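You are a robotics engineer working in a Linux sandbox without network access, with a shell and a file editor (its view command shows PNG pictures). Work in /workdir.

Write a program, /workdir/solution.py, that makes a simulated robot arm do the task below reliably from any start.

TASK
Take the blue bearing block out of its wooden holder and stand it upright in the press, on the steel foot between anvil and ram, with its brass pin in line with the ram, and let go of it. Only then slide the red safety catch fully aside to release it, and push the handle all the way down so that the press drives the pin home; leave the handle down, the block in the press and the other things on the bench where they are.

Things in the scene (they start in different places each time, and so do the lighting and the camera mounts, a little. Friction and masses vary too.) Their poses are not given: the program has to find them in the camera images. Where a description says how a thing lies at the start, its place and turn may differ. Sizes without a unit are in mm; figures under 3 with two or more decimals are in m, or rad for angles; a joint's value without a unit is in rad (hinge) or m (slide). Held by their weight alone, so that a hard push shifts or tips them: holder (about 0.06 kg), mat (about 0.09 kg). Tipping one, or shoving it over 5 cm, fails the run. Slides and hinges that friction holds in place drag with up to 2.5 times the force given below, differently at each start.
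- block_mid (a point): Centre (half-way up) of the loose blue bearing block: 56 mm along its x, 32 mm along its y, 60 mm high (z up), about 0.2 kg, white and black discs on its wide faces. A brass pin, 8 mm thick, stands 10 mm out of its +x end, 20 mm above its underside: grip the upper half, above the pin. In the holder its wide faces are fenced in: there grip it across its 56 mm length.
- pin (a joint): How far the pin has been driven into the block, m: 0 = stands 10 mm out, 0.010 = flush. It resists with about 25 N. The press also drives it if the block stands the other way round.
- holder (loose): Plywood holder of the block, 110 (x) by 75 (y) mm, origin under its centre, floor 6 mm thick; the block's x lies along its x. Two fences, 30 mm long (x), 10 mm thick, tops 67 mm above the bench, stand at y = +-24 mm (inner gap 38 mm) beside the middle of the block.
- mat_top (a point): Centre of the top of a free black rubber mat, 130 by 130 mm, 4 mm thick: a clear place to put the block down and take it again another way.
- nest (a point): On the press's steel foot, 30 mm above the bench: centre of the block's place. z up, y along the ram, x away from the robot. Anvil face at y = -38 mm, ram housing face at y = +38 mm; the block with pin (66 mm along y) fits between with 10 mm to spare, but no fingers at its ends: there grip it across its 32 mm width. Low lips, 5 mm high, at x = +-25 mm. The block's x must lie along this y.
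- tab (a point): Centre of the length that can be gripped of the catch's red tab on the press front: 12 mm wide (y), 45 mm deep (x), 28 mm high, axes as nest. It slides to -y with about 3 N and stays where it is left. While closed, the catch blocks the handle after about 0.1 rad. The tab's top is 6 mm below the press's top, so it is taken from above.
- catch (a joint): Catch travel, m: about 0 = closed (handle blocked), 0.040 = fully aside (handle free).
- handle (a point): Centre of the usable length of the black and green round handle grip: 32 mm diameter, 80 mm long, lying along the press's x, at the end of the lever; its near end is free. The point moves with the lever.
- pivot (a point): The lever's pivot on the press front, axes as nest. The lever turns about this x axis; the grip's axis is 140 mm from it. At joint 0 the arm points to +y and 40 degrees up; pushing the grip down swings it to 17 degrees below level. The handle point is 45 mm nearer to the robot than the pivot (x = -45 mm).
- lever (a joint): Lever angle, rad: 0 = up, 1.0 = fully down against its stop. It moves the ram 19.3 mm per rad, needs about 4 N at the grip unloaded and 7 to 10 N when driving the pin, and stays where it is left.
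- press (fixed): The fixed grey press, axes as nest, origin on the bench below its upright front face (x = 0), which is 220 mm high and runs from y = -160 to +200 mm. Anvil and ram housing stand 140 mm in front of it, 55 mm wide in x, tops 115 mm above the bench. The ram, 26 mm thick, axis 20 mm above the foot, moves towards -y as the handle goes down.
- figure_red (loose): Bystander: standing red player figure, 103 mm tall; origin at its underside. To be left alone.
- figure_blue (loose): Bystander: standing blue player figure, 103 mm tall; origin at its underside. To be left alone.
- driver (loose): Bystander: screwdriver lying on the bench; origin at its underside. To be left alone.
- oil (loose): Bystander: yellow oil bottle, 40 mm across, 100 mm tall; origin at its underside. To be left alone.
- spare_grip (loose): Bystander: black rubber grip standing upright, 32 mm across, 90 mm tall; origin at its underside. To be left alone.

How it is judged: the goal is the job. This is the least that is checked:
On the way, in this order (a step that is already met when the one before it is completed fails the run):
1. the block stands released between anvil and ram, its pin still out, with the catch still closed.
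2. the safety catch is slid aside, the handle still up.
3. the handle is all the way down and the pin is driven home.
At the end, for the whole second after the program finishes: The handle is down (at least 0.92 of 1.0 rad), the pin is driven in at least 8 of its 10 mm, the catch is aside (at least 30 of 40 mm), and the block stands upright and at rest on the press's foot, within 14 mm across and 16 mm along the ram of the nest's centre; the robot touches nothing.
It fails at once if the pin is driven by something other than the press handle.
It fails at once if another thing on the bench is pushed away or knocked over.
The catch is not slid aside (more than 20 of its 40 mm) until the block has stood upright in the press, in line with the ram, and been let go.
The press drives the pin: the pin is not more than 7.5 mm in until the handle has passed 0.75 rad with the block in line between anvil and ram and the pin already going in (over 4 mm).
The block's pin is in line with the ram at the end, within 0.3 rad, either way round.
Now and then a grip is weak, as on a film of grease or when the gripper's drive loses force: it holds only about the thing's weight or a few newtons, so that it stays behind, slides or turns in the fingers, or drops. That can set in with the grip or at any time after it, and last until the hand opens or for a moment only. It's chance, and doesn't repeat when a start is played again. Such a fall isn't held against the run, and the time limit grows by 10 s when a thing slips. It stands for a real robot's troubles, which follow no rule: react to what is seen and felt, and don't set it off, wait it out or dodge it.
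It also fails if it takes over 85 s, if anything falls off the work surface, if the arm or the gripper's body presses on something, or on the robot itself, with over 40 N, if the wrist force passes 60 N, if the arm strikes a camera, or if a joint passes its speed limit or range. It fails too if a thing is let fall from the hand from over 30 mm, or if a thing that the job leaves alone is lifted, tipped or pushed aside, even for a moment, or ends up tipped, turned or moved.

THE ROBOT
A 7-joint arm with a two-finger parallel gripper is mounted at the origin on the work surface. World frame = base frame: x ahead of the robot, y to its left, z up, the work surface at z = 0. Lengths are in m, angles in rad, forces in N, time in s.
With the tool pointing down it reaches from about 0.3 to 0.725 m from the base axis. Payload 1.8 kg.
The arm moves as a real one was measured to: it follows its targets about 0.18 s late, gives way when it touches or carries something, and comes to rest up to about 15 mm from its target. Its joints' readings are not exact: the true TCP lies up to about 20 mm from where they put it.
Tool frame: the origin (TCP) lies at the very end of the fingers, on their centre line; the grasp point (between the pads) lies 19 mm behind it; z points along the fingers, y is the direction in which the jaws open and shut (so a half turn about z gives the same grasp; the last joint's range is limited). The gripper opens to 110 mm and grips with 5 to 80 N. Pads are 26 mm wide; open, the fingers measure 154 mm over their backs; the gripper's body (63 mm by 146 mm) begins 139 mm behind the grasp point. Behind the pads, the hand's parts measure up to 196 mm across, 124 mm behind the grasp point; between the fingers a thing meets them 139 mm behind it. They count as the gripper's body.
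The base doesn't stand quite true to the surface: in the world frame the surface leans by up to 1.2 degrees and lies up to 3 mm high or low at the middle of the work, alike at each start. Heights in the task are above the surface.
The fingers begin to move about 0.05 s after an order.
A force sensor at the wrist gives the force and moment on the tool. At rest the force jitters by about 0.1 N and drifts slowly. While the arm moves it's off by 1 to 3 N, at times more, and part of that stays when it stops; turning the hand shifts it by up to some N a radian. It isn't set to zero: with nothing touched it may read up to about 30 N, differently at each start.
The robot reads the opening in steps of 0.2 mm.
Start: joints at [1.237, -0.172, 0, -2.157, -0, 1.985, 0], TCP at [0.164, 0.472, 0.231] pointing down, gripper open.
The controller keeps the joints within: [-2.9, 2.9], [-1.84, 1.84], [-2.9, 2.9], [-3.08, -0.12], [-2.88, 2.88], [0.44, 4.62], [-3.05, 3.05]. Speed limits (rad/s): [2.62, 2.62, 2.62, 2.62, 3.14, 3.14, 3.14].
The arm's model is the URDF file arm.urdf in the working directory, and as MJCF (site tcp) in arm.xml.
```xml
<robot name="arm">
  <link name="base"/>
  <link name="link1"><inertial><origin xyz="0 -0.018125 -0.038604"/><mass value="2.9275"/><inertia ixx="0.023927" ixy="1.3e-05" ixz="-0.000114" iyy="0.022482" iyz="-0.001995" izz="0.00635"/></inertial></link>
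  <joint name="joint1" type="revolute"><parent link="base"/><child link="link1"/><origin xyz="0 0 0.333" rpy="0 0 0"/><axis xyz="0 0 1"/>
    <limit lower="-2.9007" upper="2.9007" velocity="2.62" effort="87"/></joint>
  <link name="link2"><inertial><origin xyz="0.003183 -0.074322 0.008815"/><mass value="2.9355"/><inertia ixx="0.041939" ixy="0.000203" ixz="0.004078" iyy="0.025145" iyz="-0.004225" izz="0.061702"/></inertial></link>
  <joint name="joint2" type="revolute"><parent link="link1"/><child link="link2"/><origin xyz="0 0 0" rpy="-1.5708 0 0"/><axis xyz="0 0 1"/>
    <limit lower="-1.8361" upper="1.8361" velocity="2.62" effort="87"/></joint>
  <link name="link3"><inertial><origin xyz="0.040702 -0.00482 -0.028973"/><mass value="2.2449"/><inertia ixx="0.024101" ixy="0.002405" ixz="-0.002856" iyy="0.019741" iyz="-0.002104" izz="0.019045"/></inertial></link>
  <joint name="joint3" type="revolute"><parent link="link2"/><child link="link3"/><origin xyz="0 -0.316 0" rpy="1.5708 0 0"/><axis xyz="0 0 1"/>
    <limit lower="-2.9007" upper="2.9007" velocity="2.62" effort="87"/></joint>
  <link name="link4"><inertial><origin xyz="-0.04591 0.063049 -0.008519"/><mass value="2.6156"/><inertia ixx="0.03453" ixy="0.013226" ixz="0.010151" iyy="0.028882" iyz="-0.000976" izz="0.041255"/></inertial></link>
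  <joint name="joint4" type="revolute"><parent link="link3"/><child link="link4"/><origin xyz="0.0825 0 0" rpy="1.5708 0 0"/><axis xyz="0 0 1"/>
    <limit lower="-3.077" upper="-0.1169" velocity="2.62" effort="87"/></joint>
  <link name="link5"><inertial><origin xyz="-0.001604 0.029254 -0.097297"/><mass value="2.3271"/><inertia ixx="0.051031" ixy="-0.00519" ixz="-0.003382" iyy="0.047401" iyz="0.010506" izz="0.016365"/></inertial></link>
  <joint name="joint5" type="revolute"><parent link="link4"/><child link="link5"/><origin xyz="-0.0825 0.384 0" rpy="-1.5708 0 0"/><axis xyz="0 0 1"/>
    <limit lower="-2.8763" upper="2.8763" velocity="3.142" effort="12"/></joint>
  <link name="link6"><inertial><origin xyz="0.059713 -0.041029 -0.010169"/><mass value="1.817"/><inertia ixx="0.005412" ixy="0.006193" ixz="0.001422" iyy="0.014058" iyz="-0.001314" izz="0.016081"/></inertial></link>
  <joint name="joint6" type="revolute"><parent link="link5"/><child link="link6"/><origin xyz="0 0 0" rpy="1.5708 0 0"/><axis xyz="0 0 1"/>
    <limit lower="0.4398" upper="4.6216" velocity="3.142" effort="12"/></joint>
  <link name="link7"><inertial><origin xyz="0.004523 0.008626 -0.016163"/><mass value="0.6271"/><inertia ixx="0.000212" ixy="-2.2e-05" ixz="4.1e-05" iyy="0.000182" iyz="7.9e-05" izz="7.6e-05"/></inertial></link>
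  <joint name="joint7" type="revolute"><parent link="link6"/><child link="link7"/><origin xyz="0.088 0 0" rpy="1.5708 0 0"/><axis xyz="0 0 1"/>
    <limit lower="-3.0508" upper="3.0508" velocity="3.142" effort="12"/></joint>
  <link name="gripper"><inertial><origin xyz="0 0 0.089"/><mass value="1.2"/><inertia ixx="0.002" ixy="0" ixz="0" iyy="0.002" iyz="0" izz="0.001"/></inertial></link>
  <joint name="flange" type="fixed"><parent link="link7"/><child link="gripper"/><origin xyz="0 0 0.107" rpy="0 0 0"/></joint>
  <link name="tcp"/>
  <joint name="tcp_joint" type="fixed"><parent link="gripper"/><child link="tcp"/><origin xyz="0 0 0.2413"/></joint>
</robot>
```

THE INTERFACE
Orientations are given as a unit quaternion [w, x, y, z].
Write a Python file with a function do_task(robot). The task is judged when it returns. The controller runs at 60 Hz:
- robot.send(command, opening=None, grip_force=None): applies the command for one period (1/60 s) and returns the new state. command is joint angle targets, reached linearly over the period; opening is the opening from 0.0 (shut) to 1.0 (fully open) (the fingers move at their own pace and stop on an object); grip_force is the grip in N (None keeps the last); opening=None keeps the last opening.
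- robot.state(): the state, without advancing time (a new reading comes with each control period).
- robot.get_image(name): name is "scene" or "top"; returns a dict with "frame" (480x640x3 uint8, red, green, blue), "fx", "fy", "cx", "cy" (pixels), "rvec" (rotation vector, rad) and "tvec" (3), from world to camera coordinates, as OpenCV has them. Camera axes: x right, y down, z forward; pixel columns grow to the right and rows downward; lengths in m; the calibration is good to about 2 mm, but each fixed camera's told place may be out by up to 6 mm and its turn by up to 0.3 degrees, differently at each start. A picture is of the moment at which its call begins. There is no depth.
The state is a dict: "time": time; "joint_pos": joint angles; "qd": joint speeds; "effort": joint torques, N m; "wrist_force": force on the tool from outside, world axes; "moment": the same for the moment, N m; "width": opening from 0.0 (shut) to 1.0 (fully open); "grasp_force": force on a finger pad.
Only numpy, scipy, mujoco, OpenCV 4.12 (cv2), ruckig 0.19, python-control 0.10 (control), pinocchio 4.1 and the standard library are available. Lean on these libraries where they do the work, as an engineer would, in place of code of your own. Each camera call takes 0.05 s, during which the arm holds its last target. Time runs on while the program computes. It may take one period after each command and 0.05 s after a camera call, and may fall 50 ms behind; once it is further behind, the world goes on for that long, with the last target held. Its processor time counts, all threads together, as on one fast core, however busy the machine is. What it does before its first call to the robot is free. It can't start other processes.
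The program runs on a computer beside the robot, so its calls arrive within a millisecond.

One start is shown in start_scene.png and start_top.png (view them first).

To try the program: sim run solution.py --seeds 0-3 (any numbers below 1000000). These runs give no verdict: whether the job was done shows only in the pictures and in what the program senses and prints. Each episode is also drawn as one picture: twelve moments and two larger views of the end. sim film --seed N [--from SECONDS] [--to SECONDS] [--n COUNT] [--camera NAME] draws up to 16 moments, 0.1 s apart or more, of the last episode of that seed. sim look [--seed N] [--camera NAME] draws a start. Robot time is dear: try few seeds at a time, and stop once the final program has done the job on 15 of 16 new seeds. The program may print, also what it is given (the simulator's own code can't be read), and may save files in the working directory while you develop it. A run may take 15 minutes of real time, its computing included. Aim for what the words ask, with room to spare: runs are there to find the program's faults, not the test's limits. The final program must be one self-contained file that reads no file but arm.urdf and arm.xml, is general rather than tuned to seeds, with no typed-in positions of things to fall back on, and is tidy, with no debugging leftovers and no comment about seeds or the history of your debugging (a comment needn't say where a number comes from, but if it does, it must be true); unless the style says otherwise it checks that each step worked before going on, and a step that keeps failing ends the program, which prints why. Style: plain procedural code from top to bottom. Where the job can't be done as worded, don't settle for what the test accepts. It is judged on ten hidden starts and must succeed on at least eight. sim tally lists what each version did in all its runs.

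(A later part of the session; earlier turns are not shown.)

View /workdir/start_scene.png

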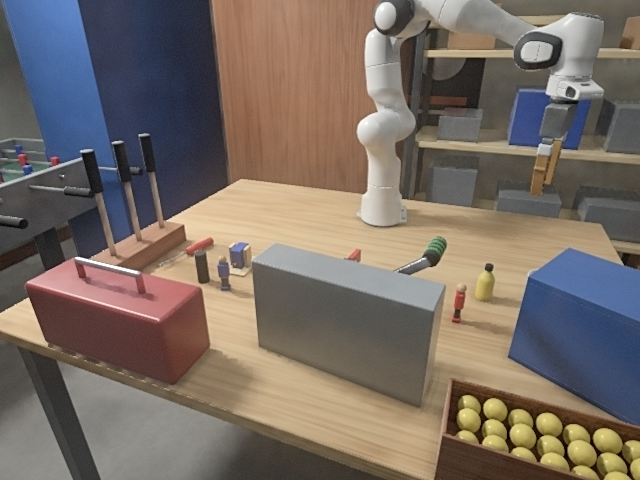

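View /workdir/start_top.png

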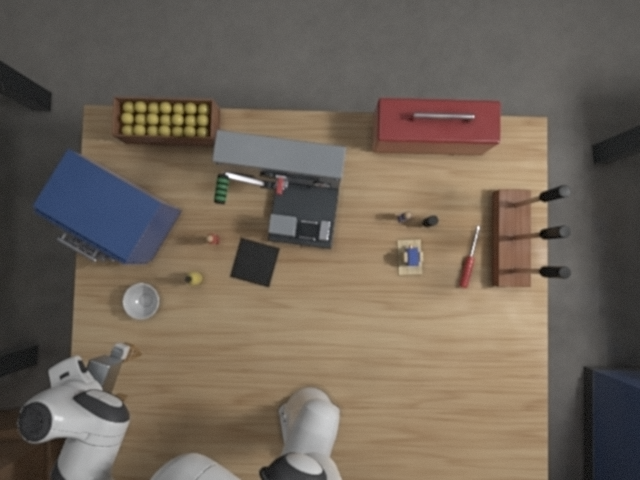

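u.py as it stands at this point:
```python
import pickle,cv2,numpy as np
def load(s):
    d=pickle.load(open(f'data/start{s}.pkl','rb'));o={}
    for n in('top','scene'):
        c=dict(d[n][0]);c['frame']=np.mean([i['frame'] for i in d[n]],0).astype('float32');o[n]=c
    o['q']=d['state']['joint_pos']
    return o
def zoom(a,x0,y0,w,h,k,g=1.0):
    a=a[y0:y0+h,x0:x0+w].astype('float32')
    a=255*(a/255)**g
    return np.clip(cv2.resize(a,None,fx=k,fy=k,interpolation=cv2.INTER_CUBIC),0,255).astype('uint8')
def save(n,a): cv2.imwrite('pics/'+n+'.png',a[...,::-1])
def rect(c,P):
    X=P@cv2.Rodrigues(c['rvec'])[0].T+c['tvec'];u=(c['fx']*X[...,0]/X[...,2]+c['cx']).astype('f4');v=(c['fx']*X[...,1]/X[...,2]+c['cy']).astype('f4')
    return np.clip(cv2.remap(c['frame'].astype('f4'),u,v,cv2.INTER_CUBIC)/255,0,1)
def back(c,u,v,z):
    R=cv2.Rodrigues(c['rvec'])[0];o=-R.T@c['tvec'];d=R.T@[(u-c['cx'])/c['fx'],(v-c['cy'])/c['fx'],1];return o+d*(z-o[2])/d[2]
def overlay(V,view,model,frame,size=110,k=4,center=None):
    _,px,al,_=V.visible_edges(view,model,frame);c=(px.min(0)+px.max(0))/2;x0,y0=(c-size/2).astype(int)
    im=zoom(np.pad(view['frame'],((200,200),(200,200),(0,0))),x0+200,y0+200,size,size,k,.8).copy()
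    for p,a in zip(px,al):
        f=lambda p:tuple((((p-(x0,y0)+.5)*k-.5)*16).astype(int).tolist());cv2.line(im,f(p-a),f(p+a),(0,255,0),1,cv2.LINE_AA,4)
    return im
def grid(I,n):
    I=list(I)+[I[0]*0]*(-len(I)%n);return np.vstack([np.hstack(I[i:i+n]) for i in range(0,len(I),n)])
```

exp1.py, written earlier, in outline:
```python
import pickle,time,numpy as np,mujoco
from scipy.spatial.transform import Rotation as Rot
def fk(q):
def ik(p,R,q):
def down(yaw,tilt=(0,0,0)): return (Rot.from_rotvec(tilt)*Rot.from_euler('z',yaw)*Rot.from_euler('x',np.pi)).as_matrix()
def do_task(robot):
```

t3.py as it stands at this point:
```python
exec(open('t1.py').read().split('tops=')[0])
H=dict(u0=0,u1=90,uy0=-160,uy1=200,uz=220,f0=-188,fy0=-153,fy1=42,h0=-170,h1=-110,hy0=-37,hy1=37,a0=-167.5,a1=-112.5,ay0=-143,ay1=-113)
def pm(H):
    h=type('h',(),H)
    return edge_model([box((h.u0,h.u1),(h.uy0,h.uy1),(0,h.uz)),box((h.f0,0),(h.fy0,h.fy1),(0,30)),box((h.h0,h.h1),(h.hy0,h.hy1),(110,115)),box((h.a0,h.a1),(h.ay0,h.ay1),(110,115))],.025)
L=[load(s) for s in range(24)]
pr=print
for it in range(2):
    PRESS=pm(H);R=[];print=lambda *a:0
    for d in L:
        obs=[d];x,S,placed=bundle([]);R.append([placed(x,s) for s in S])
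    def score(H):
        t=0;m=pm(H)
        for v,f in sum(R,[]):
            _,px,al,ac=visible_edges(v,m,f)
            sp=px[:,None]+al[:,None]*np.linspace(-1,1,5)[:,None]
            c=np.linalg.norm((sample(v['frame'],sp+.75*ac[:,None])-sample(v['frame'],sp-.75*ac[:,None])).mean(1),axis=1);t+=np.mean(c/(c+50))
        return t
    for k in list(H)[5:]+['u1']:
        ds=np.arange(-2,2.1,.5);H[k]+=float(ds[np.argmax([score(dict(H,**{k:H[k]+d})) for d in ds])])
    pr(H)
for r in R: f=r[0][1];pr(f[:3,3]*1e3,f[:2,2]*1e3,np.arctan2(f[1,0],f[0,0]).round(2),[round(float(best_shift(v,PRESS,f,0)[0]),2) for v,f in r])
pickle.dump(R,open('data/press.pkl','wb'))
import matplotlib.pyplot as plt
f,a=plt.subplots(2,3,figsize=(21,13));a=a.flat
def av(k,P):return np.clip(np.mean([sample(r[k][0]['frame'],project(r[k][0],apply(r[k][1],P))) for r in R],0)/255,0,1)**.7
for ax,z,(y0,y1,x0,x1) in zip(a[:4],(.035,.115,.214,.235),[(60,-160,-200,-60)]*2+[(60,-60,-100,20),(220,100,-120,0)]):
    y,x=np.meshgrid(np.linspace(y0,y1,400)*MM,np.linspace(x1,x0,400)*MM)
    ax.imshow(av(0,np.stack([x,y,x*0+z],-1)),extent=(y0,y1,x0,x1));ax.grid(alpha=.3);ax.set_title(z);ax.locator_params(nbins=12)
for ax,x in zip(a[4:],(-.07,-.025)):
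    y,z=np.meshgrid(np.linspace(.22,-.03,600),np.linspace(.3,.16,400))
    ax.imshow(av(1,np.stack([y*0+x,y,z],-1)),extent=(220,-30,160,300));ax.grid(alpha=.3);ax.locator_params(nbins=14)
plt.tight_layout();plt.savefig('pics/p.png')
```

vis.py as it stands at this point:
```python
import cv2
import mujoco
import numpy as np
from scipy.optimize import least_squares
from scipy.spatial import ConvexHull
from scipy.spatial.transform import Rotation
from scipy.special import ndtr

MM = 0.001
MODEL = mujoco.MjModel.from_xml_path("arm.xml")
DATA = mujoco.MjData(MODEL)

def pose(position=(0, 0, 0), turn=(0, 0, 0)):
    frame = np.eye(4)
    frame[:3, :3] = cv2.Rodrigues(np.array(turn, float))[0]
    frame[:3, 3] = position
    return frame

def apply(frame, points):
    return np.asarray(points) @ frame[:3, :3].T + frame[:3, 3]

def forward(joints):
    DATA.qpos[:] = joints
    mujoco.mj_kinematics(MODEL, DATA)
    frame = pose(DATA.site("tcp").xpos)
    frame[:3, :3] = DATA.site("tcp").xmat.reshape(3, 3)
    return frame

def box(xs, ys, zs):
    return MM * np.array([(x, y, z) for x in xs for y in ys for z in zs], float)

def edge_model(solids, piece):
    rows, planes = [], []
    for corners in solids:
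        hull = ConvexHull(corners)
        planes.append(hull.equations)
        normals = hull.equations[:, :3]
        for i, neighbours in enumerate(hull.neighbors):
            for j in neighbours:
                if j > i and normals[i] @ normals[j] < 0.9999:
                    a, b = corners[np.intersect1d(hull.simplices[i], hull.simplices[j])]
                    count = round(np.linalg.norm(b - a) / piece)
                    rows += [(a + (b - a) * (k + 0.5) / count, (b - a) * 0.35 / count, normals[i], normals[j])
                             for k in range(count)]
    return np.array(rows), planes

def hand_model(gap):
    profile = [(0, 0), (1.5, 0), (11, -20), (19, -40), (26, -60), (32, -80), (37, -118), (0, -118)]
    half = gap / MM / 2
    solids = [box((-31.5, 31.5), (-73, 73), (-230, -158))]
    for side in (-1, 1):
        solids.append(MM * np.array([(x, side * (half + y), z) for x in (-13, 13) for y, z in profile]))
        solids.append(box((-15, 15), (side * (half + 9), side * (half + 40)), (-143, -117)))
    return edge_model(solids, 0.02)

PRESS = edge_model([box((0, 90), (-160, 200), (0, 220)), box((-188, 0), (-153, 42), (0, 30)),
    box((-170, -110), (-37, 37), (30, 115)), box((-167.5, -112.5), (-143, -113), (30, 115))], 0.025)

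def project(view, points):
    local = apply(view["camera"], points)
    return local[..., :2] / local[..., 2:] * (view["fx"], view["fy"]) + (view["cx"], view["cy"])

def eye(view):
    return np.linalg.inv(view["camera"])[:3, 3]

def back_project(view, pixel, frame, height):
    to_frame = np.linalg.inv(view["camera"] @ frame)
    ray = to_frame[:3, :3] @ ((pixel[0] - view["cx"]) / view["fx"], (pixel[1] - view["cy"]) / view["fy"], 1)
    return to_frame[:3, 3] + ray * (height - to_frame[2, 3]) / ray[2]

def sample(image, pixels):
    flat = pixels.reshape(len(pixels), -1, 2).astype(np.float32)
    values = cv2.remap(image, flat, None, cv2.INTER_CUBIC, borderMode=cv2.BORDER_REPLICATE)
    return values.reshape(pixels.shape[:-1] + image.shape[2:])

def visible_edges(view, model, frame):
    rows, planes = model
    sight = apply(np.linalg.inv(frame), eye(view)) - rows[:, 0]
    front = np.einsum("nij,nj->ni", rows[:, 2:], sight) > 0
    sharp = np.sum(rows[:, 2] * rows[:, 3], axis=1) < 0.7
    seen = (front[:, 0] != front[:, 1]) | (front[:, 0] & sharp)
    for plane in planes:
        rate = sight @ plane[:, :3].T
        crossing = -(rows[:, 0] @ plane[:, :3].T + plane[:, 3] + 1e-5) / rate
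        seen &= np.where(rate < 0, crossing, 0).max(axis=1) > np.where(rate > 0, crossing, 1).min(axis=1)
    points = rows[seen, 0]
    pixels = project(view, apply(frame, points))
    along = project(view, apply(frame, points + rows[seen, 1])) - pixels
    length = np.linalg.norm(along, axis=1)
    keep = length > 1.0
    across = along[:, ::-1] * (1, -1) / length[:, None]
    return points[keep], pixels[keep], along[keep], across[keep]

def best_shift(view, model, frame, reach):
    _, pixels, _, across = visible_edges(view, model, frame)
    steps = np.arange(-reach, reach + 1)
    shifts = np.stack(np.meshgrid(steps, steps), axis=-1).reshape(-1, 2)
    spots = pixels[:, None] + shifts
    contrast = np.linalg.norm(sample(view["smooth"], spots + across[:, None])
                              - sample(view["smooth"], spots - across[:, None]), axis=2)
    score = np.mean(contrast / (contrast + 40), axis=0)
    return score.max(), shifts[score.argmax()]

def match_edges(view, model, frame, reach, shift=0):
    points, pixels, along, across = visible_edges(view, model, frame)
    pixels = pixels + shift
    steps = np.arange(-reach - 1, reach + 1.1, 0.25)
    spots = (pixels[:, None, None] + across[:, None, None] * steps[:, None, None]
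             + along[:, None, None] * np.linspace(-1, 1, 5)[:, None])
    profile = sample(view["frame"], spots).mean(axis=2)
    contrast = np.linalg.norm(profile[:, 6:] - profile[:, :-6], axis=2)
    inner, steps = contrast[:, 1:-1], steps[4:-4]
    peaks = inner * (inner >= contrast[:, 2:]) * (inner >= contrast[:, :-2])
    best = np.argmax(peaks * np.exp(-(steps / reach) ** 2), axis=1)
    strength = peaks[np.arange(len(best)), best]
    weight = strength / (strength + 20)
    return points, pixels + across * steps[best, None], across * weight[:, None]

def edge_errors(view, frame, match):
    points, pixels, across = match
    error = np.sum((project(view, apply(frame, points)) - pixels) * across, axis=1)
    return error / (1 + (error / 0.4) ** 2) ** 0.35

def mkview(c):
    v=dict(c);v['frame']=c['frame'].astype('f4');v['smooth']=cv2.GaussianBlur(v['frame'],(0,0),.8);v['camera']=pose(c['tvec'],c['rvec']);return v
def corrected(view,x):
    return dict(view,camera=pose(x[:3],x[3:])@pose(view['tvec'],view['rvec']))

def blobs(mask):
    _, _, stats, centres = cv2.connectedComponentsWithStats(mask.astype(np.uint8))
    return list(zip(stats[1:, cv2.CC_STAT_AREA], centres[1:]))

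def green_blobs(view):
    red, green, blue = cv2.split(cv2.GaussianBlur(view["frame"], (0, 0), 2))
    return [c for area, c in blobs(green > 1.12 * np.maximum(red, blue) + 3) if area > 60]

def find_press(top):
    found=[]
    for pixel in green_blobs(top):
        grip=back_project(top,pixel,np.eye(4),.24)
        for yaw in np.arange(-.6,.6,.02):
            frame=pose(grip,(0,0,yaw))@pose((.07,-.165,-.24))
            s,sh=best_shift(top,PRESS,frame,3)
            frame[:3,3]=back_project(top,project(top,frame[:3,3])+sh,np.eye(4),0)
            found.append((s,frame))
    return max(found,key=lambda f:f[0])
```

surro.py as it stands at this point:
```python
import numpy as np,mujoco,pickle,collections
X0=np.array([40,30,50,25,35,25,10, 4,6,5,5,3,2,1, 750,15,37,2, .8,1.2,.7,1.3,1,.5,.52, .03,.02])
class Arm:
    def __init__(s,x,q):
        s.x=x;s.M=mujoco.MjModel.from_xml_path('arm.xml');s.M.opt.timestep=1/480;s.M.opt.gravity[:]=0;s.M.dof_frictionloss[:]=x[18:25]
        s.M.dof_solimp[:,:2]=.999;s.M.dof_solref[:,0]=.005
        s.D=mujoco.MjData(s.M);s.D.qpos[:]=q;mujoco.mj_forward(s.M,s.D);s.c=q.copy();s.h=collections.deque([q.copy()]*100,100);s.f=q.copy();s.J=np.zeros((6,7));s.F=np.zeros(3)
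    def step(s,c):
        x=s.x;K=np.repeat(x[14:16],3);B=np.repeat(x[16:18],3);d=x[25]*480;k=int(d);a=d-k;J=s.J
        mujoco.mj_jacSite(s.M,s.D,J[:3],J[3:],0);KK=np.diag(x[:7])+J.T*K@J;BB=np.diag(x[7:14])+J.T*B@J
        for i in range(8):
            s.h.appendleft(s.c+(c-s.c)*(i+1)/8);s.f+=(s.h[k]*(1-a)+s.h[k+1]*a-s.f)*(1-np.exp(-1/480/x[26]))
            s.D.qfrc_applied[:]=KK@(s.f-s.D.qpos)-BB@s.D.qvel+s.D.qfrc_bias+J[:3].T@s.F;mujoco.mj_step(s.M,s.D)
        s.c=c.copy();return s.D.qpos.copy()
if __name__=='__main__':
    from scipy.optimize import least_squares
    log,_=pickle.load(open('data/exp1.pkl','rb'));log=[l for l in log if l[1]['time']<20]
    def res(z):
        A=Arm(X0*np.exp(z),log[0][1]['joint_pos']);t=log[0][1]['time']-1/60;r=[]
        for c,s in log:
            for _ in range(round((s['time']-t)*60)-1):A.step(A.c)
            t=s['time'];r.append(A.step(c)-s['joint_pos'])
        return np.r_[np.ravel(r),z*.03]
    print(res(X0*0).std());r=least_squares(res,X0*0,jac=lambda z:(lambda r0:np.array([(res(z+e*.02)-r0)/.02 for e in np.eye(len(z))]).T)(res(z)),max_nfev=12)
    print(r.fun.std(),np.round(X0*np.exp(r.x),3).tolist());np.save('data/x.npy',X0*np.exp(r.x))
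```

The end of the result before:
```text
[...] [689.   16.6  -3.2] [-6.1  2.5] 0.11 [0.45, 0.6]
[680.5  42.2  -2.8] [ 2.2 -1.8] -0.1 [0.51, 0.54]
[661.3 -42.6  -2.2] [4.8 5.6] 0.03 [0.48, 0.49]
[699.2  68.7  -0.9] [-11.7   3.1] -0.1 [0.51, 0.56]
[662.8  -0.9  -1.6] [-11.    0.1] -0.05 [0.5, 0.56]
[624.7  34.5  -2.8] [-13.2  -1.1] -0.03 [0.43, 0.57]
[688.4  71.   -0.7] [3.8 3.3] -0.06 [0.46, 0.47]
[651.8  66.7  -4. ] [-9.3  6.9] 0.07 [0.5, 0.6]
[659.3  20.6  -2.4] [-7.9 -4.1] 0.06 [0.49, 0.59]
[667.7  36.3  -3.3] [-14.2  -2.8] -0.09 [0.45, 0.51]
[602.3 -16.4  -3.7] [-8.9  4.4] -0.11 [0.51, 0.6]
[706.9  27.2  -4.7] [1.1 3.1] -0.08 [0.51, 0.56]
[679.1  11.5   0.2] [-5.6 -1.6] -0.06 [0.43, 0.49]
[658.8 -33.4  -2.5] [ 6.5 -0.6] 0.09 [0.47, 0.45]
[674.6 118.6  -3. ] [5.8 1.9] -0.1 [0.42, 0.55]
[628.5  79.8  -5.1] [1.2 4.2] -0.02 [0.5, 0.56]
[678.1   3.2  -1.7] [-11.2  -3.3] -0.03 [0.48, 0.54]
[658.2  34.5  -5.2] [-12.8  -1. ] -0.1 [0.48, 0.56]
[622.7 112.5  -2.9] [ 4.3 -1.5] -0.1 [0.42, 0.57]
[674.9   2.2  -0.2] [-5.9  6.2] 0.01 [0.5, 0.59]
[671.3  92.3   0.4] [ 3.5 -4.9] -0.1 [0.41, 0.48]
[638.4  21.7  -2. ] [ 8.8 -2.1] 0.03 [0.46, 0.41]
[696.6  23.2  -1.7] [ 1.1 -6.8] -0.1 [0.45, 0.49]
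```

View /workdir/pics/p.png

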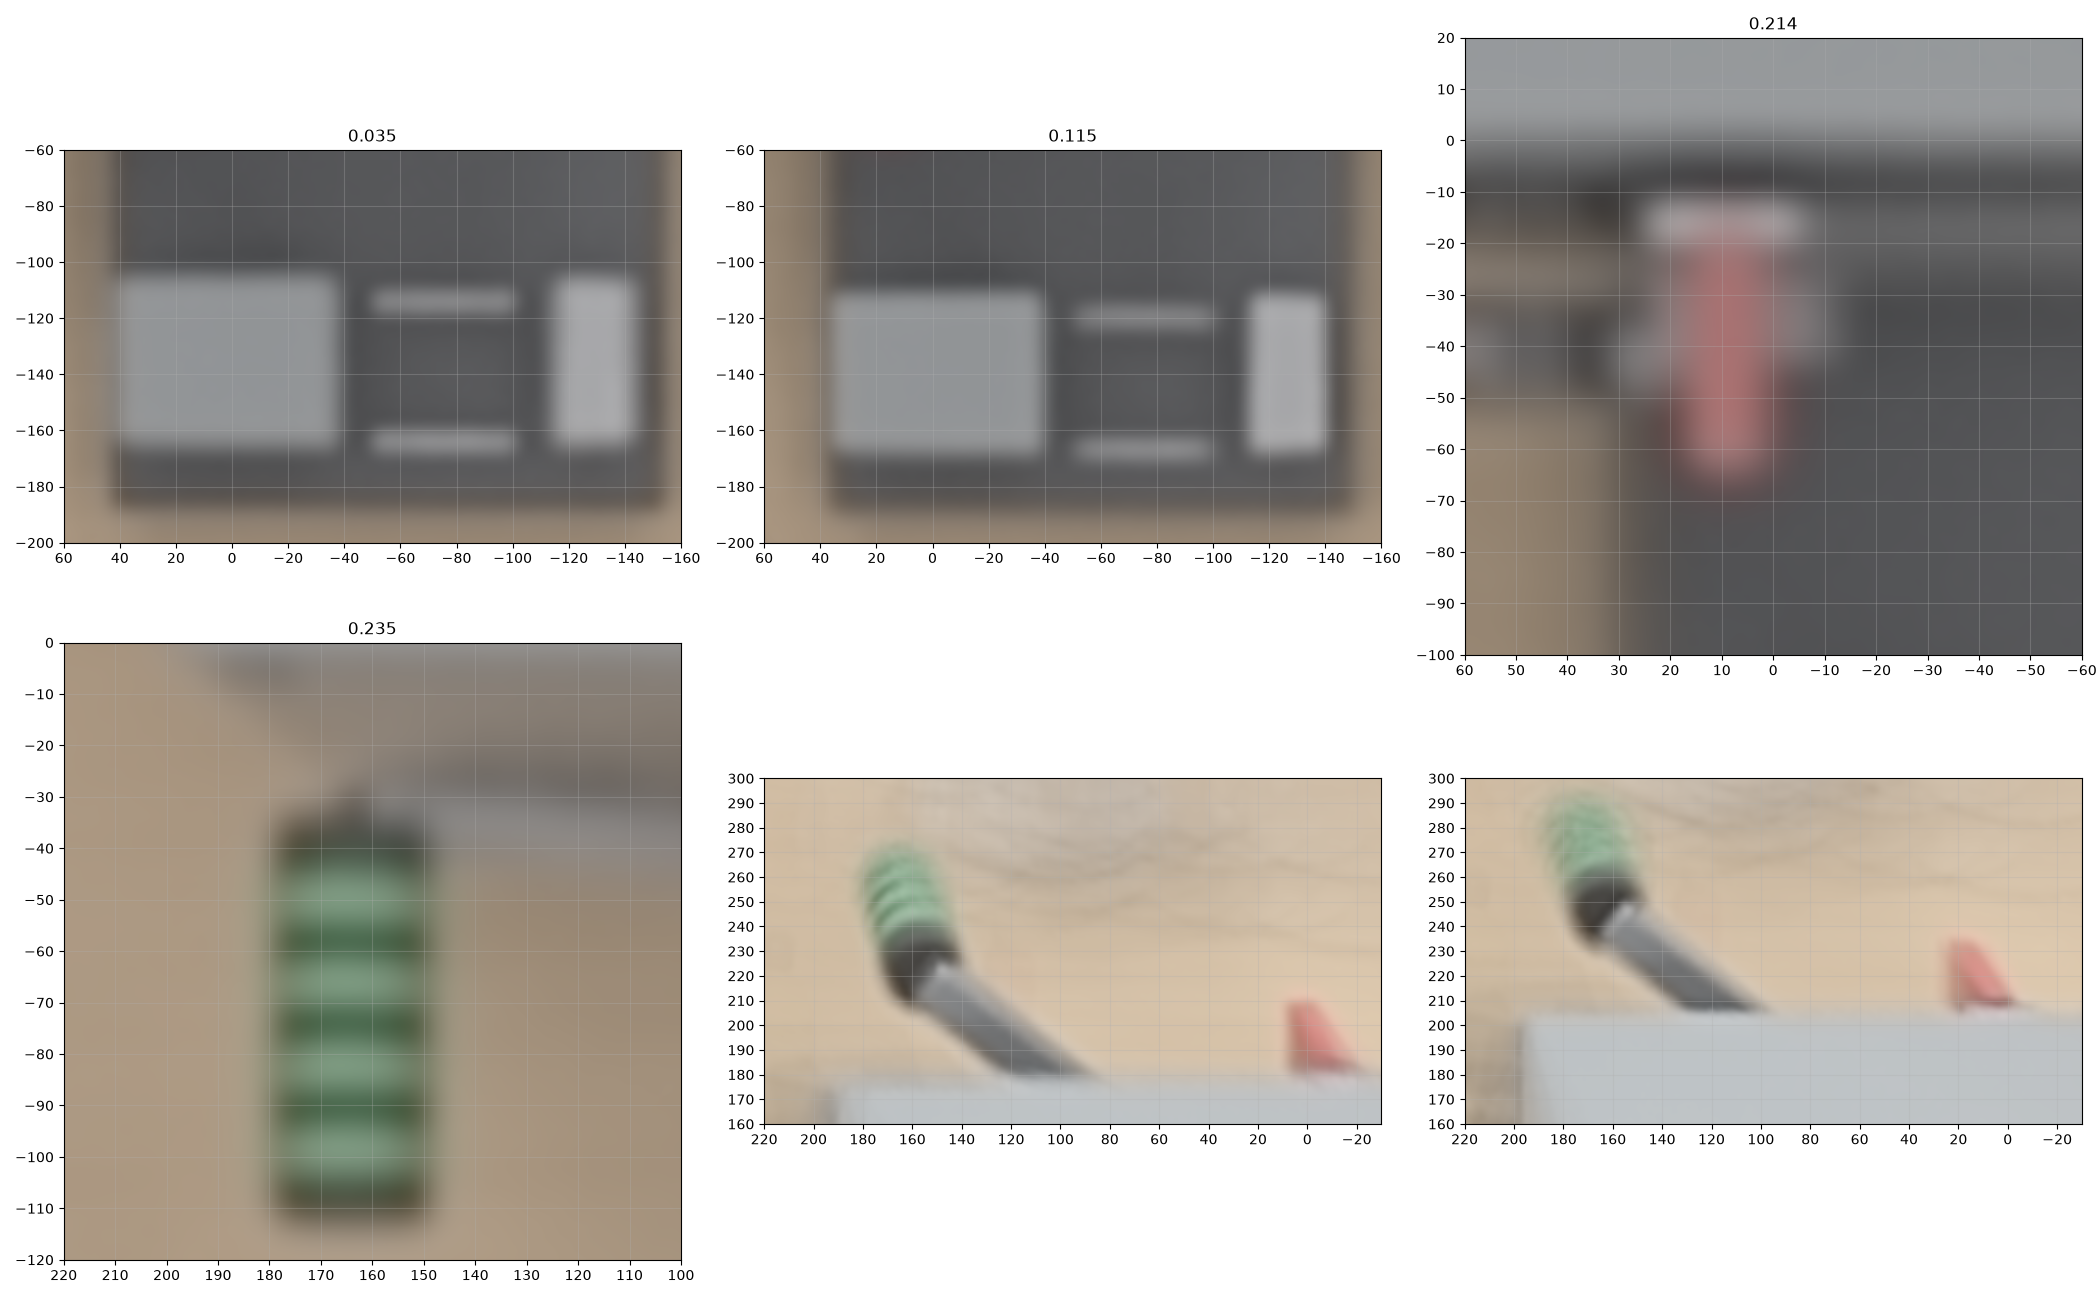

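```bash
cd /workdir; cat > t4.py <<'E'
from u import *
from vis import *
import matplotlib.pyplot as plt
R=pickle.load(open('data/press.pkl','rb'))
y,x=np.meshgrid(np.linspace(.6,-.6,800),np.linspace(.8,.15,434))
I=np.array([sample(r[0][0]['frame'],project(r[0][0],np.stack([x,y,x*0+.05],-1))) for r in R])
ch=I/I.sum(-1,keepdims=True);d=np.linalg.norm(ch-np.median(ch[:,330:,300:700],(1,2))[:,None,None],axis=-1)
im=np.take_along_axis(I,d.argmax(0)[None,...,None],0)[0]
f,a=plt.subplots(2,figsize=(18,17));a[0].imshow(np.clip(im/255,0,1),extent=(.6,-.6,.15,.8));a[0].grid()
Z=[]
for r in R:
    v=r[0][0];s=v['smooth'];b=[(ar,c) for ar,c in blobs(s[...,2]-np.maximum(s[...,0],s[...,1])>.2*s[...,2]) if 330<c[0]<500 and ar>15];print([int(k[0]) for k in b],end='');c=max(b,key=lambda k:k[0])[1].astype(int);print(s[c[1],c[0]].round(),end=' ')
    Z.append(zoom(v['frame'],c[0]-25,c[1]-25,50,50,5))
a[1].imshow(grid(Z,8));plt.tight_layout();plt.savefig('pics/p.png')
E
python3 t4.py
cat > t5.py <<'E'
exec(open('t3.py').read().split('pr=print')[0])
import inspect
src=inspect.getsource(V.match_edges)
H.update(fy0=-155,fy1=43,h0=-167.5,h1=-112.5,hy0=-38,hy1=35,ay0=-139,ay1=-114);PRESS=pm(H)
pr=print;print=lambda *a:0
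for g in(1,1.6,2.2):
    exec(src.replace('profile = sample(view["frame"], spots).mean(axis=2)',f'profile = sample(view["frame"]**{g}, spots).mean(axis=2);profile/={g}*profile.mean((1,2),keepdims=True)**(1-1/{g})'))
    o=[]
    for d in L:
        obs=[d];x,S,placed=bundle([]);f=placed(x,S[0])[1];o.append(np.r_[f[2,3],f[:2,2],[edge_errors(*placed(x,s),match_edges(*placed(x,s)[:1],PRESS,f,1.5)).std() for s in S]]*1e3)
    pr(g,np.mean(o,0),np.std(o,0))
E
OMP_NUM_THREADS=1 python3 t5.py
cat > t6.py <<'E'
from surro import *
from exp1 import fk,ik,down
np.set_printoptions(precision=1,suppress=True,linewidth=180)
W=[((.45,-.3,.15),-1.5,0),((.45,-.3,.04),-1.5,1),((.45,-.3,.13),-1.5,1),((.35,0,.07),-.5,1.5),((.45,.2,.07),0,1.3),((.45,.204,.07),0,.4),((.45,.204,.03),0,1.5)]
q=ik(np.array(W[0][0]),down(-1.5),np.array([0,0,0,-2,0,2,0.]));Q=[];ends=[]
for a,b in zip(W,W[1:]):
    n=int(b[2]*60)
    for i in range(n+24):
        u=min(1,(i+1)/n);u=u**3*(10-15*u+6*u*u);q=ik(np.array(a[0])*(1-u)+u*np.array(b[0]),down(a[1]*(1-u)+u*b[1]),q);Q.append(q)
    ends.append(len(Q)-1)
for kp,ki,lag,dl,kd in[(0,0,.13,4,0),(1,5,.13,4,0),(2,8,.13,4,0),(2,12,.14,4,.1),(3,15,.14,4,.15),(1.5,10,.14,4,.1),(2,12,.14,5,.15),(4,20,.14,4,.2)]:
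  for x in(X0,np.load('data/x.npy')):
    A=Arm(x,Q[0]);q=Q[0];I=0;E=[];e0=0
    for i in range(len(Q)):
        r=Q[max(0,i-dl)];e=r-q;I=I+ki*e/60;E.append(np.linalg.norm(fk(r)[0]-fk(q)[0])*1e3);q=A.step(Q[i]+lag*60*(Q[i]-Q[max(0,i-1)])+kp*e+I+kd*60*(e-e0));e0=e
    E=np.array(E);print(kp,ki,lag,dl,kd,'max',np.array([e.max() for e in np.split(E,ends[:-1])]),'end',E[ends])
E
python3 t6.py
```

View /workdir/pics/p.png

```text
[151][ 80.  98. 153.] [153][ 58.  72. 113.] [163][ 59.  73. 124.] [155][ 59.  74. 120.] [153][ 80. 101. 158.] [173][ 69.  86. 143.] [139][ 88.  96. 139.] [179][ 65.  85. 146.] [159][ 78.  92. 142.] [137][ 72.  87. 136.] [139][ 65.  75. 113.] [170][ 78. 102. 170.] [152][ 85. 102. 161.] [147][ 79.  90. 135.] [172][ 69.  90. 148.] [158][ 96. 108. 163.] [158][ 93. 109. 166.] [148][ 82.  92. 138.] [186][ 71.  98. 168.] [118][ 95. 107. 152.] [121][104. 110. 160.] [141][ 70.  85. 133.] [188][ 65.  86. 145.] [161][ 74.  93. 151.] 1 [ -2.   -2.8   0.2 231.9 187.9] [ 1.7  7.2  3.8 17.3 28.8]
1.6 [ -1.4  -3.6   0.4 232.1 187.9] [ 1.7  8.1  3.8 20.5 27.9]
2.2 [ -0.9  -4.1   1.  239.  192.2] [ 1.9  8.9  3.9 19.5 27.1]
0 0 0.13 4 0 max [13.  11.2 24.1 24.3  1.9  4.2] end [3.  2.8 3.  1.9 1.5 2.5]
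0 0 0.13 4 0 max [16.3 13.9 16.  16.7  4.8  8.8] end [6.9 5.6 4.1 4.8 4.2 4.8]
1 5 0.13 4 0 max [ 9.7 11.2  8.5  9.7  2.7  2.9] end [2.3 0.9 2.4 1.8 0.1 0.1]
1 5 0.13 4 0 max [16.3 16.2 10.6 14.   3.5  5.7] end [2.9 2.5 2.4 3.5 0.8 1. ]
2 8 0.13 4 0 max [  21.5  386.2 1201.  1362.5 1256.1 1312.6] end [   8.1  296.3  687.8 1232.   377.1 1242.3]
2 8 0.13 4 0 max [  14.2   24.9  100.2  940.4  982.2 1380.3] end [  5.9   7.   77.1 423.7 754.8 757.1]
2 12 0.14 4 0.1 max [  60.6 1069.3 1457.4 1346.3 1446.9 1451.2] end [ 56.1 638.4 700.8 693.  785.5 127.6]
2 12 0.14 4 0.1 max [ 9.2  9.3  5.9 11.9  4.5  2.9] end [2.4 0.7 0.8 2.8 0.9 0.4]
3 15 0.14 4 0.15 max [ 963.8 1643.1 1475.4 1325.8 1429.7 1448.1] end [765.  332.6 796.2 341.6 715.7  91.3]
3 15 0.14 4 0.15 max [  62.1  958.3 1036.2 1339.7 1347.6 1380.8] end [ 66.1 957.3 650.9 774.4 608.3 714.7]
1.5 10 0.14 4 0.1 max [   6.6  491.2  950.7 1045.  1178.1 1029.6] end [  2.9 569.4 625.7 790.3 570.4 961.6]
1.5 10 0.14 4 0.1 max [ 9.8 10.4  6.7 11.8  2.3  2.2] end [1.2 1.9 0.9 2.3 0.7 0.1]
2 12 0.14 5 0.15 max [ 855.2 1294.5 1395.  1350.9 1321.4 1466.7] end [654.9 738.2 564.5 314.  831.2 733.6]
2 12 0.14 5 0.15 max [7.  8.1 5.3 7.7 1.6 2.2] end [2.  1.8 0.8 1.2 0.7 0.2]
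4 20 0.14 4 0.2 max [1174.4 1517.9 1329.  1449.8 1441.7 1457.3] end [ 867.3  773.1  651.2  765.5 1060.   826.2]
4 20 0.14 4 0.2 max [1030.7 1425.2 1256.9 1449.5 1312.4 1513.4] end [420.6 712.3 749.3 647.3 759.8 820.6]
WARNING: Nan, Inf or huge value in QACC at DOF 1. The simulation is unstable. Time = 7.7479.

WARNING: Nan, Inf or huge value in QACC at DOF 0. The simulation is unstable. Time = 2.9396.
```

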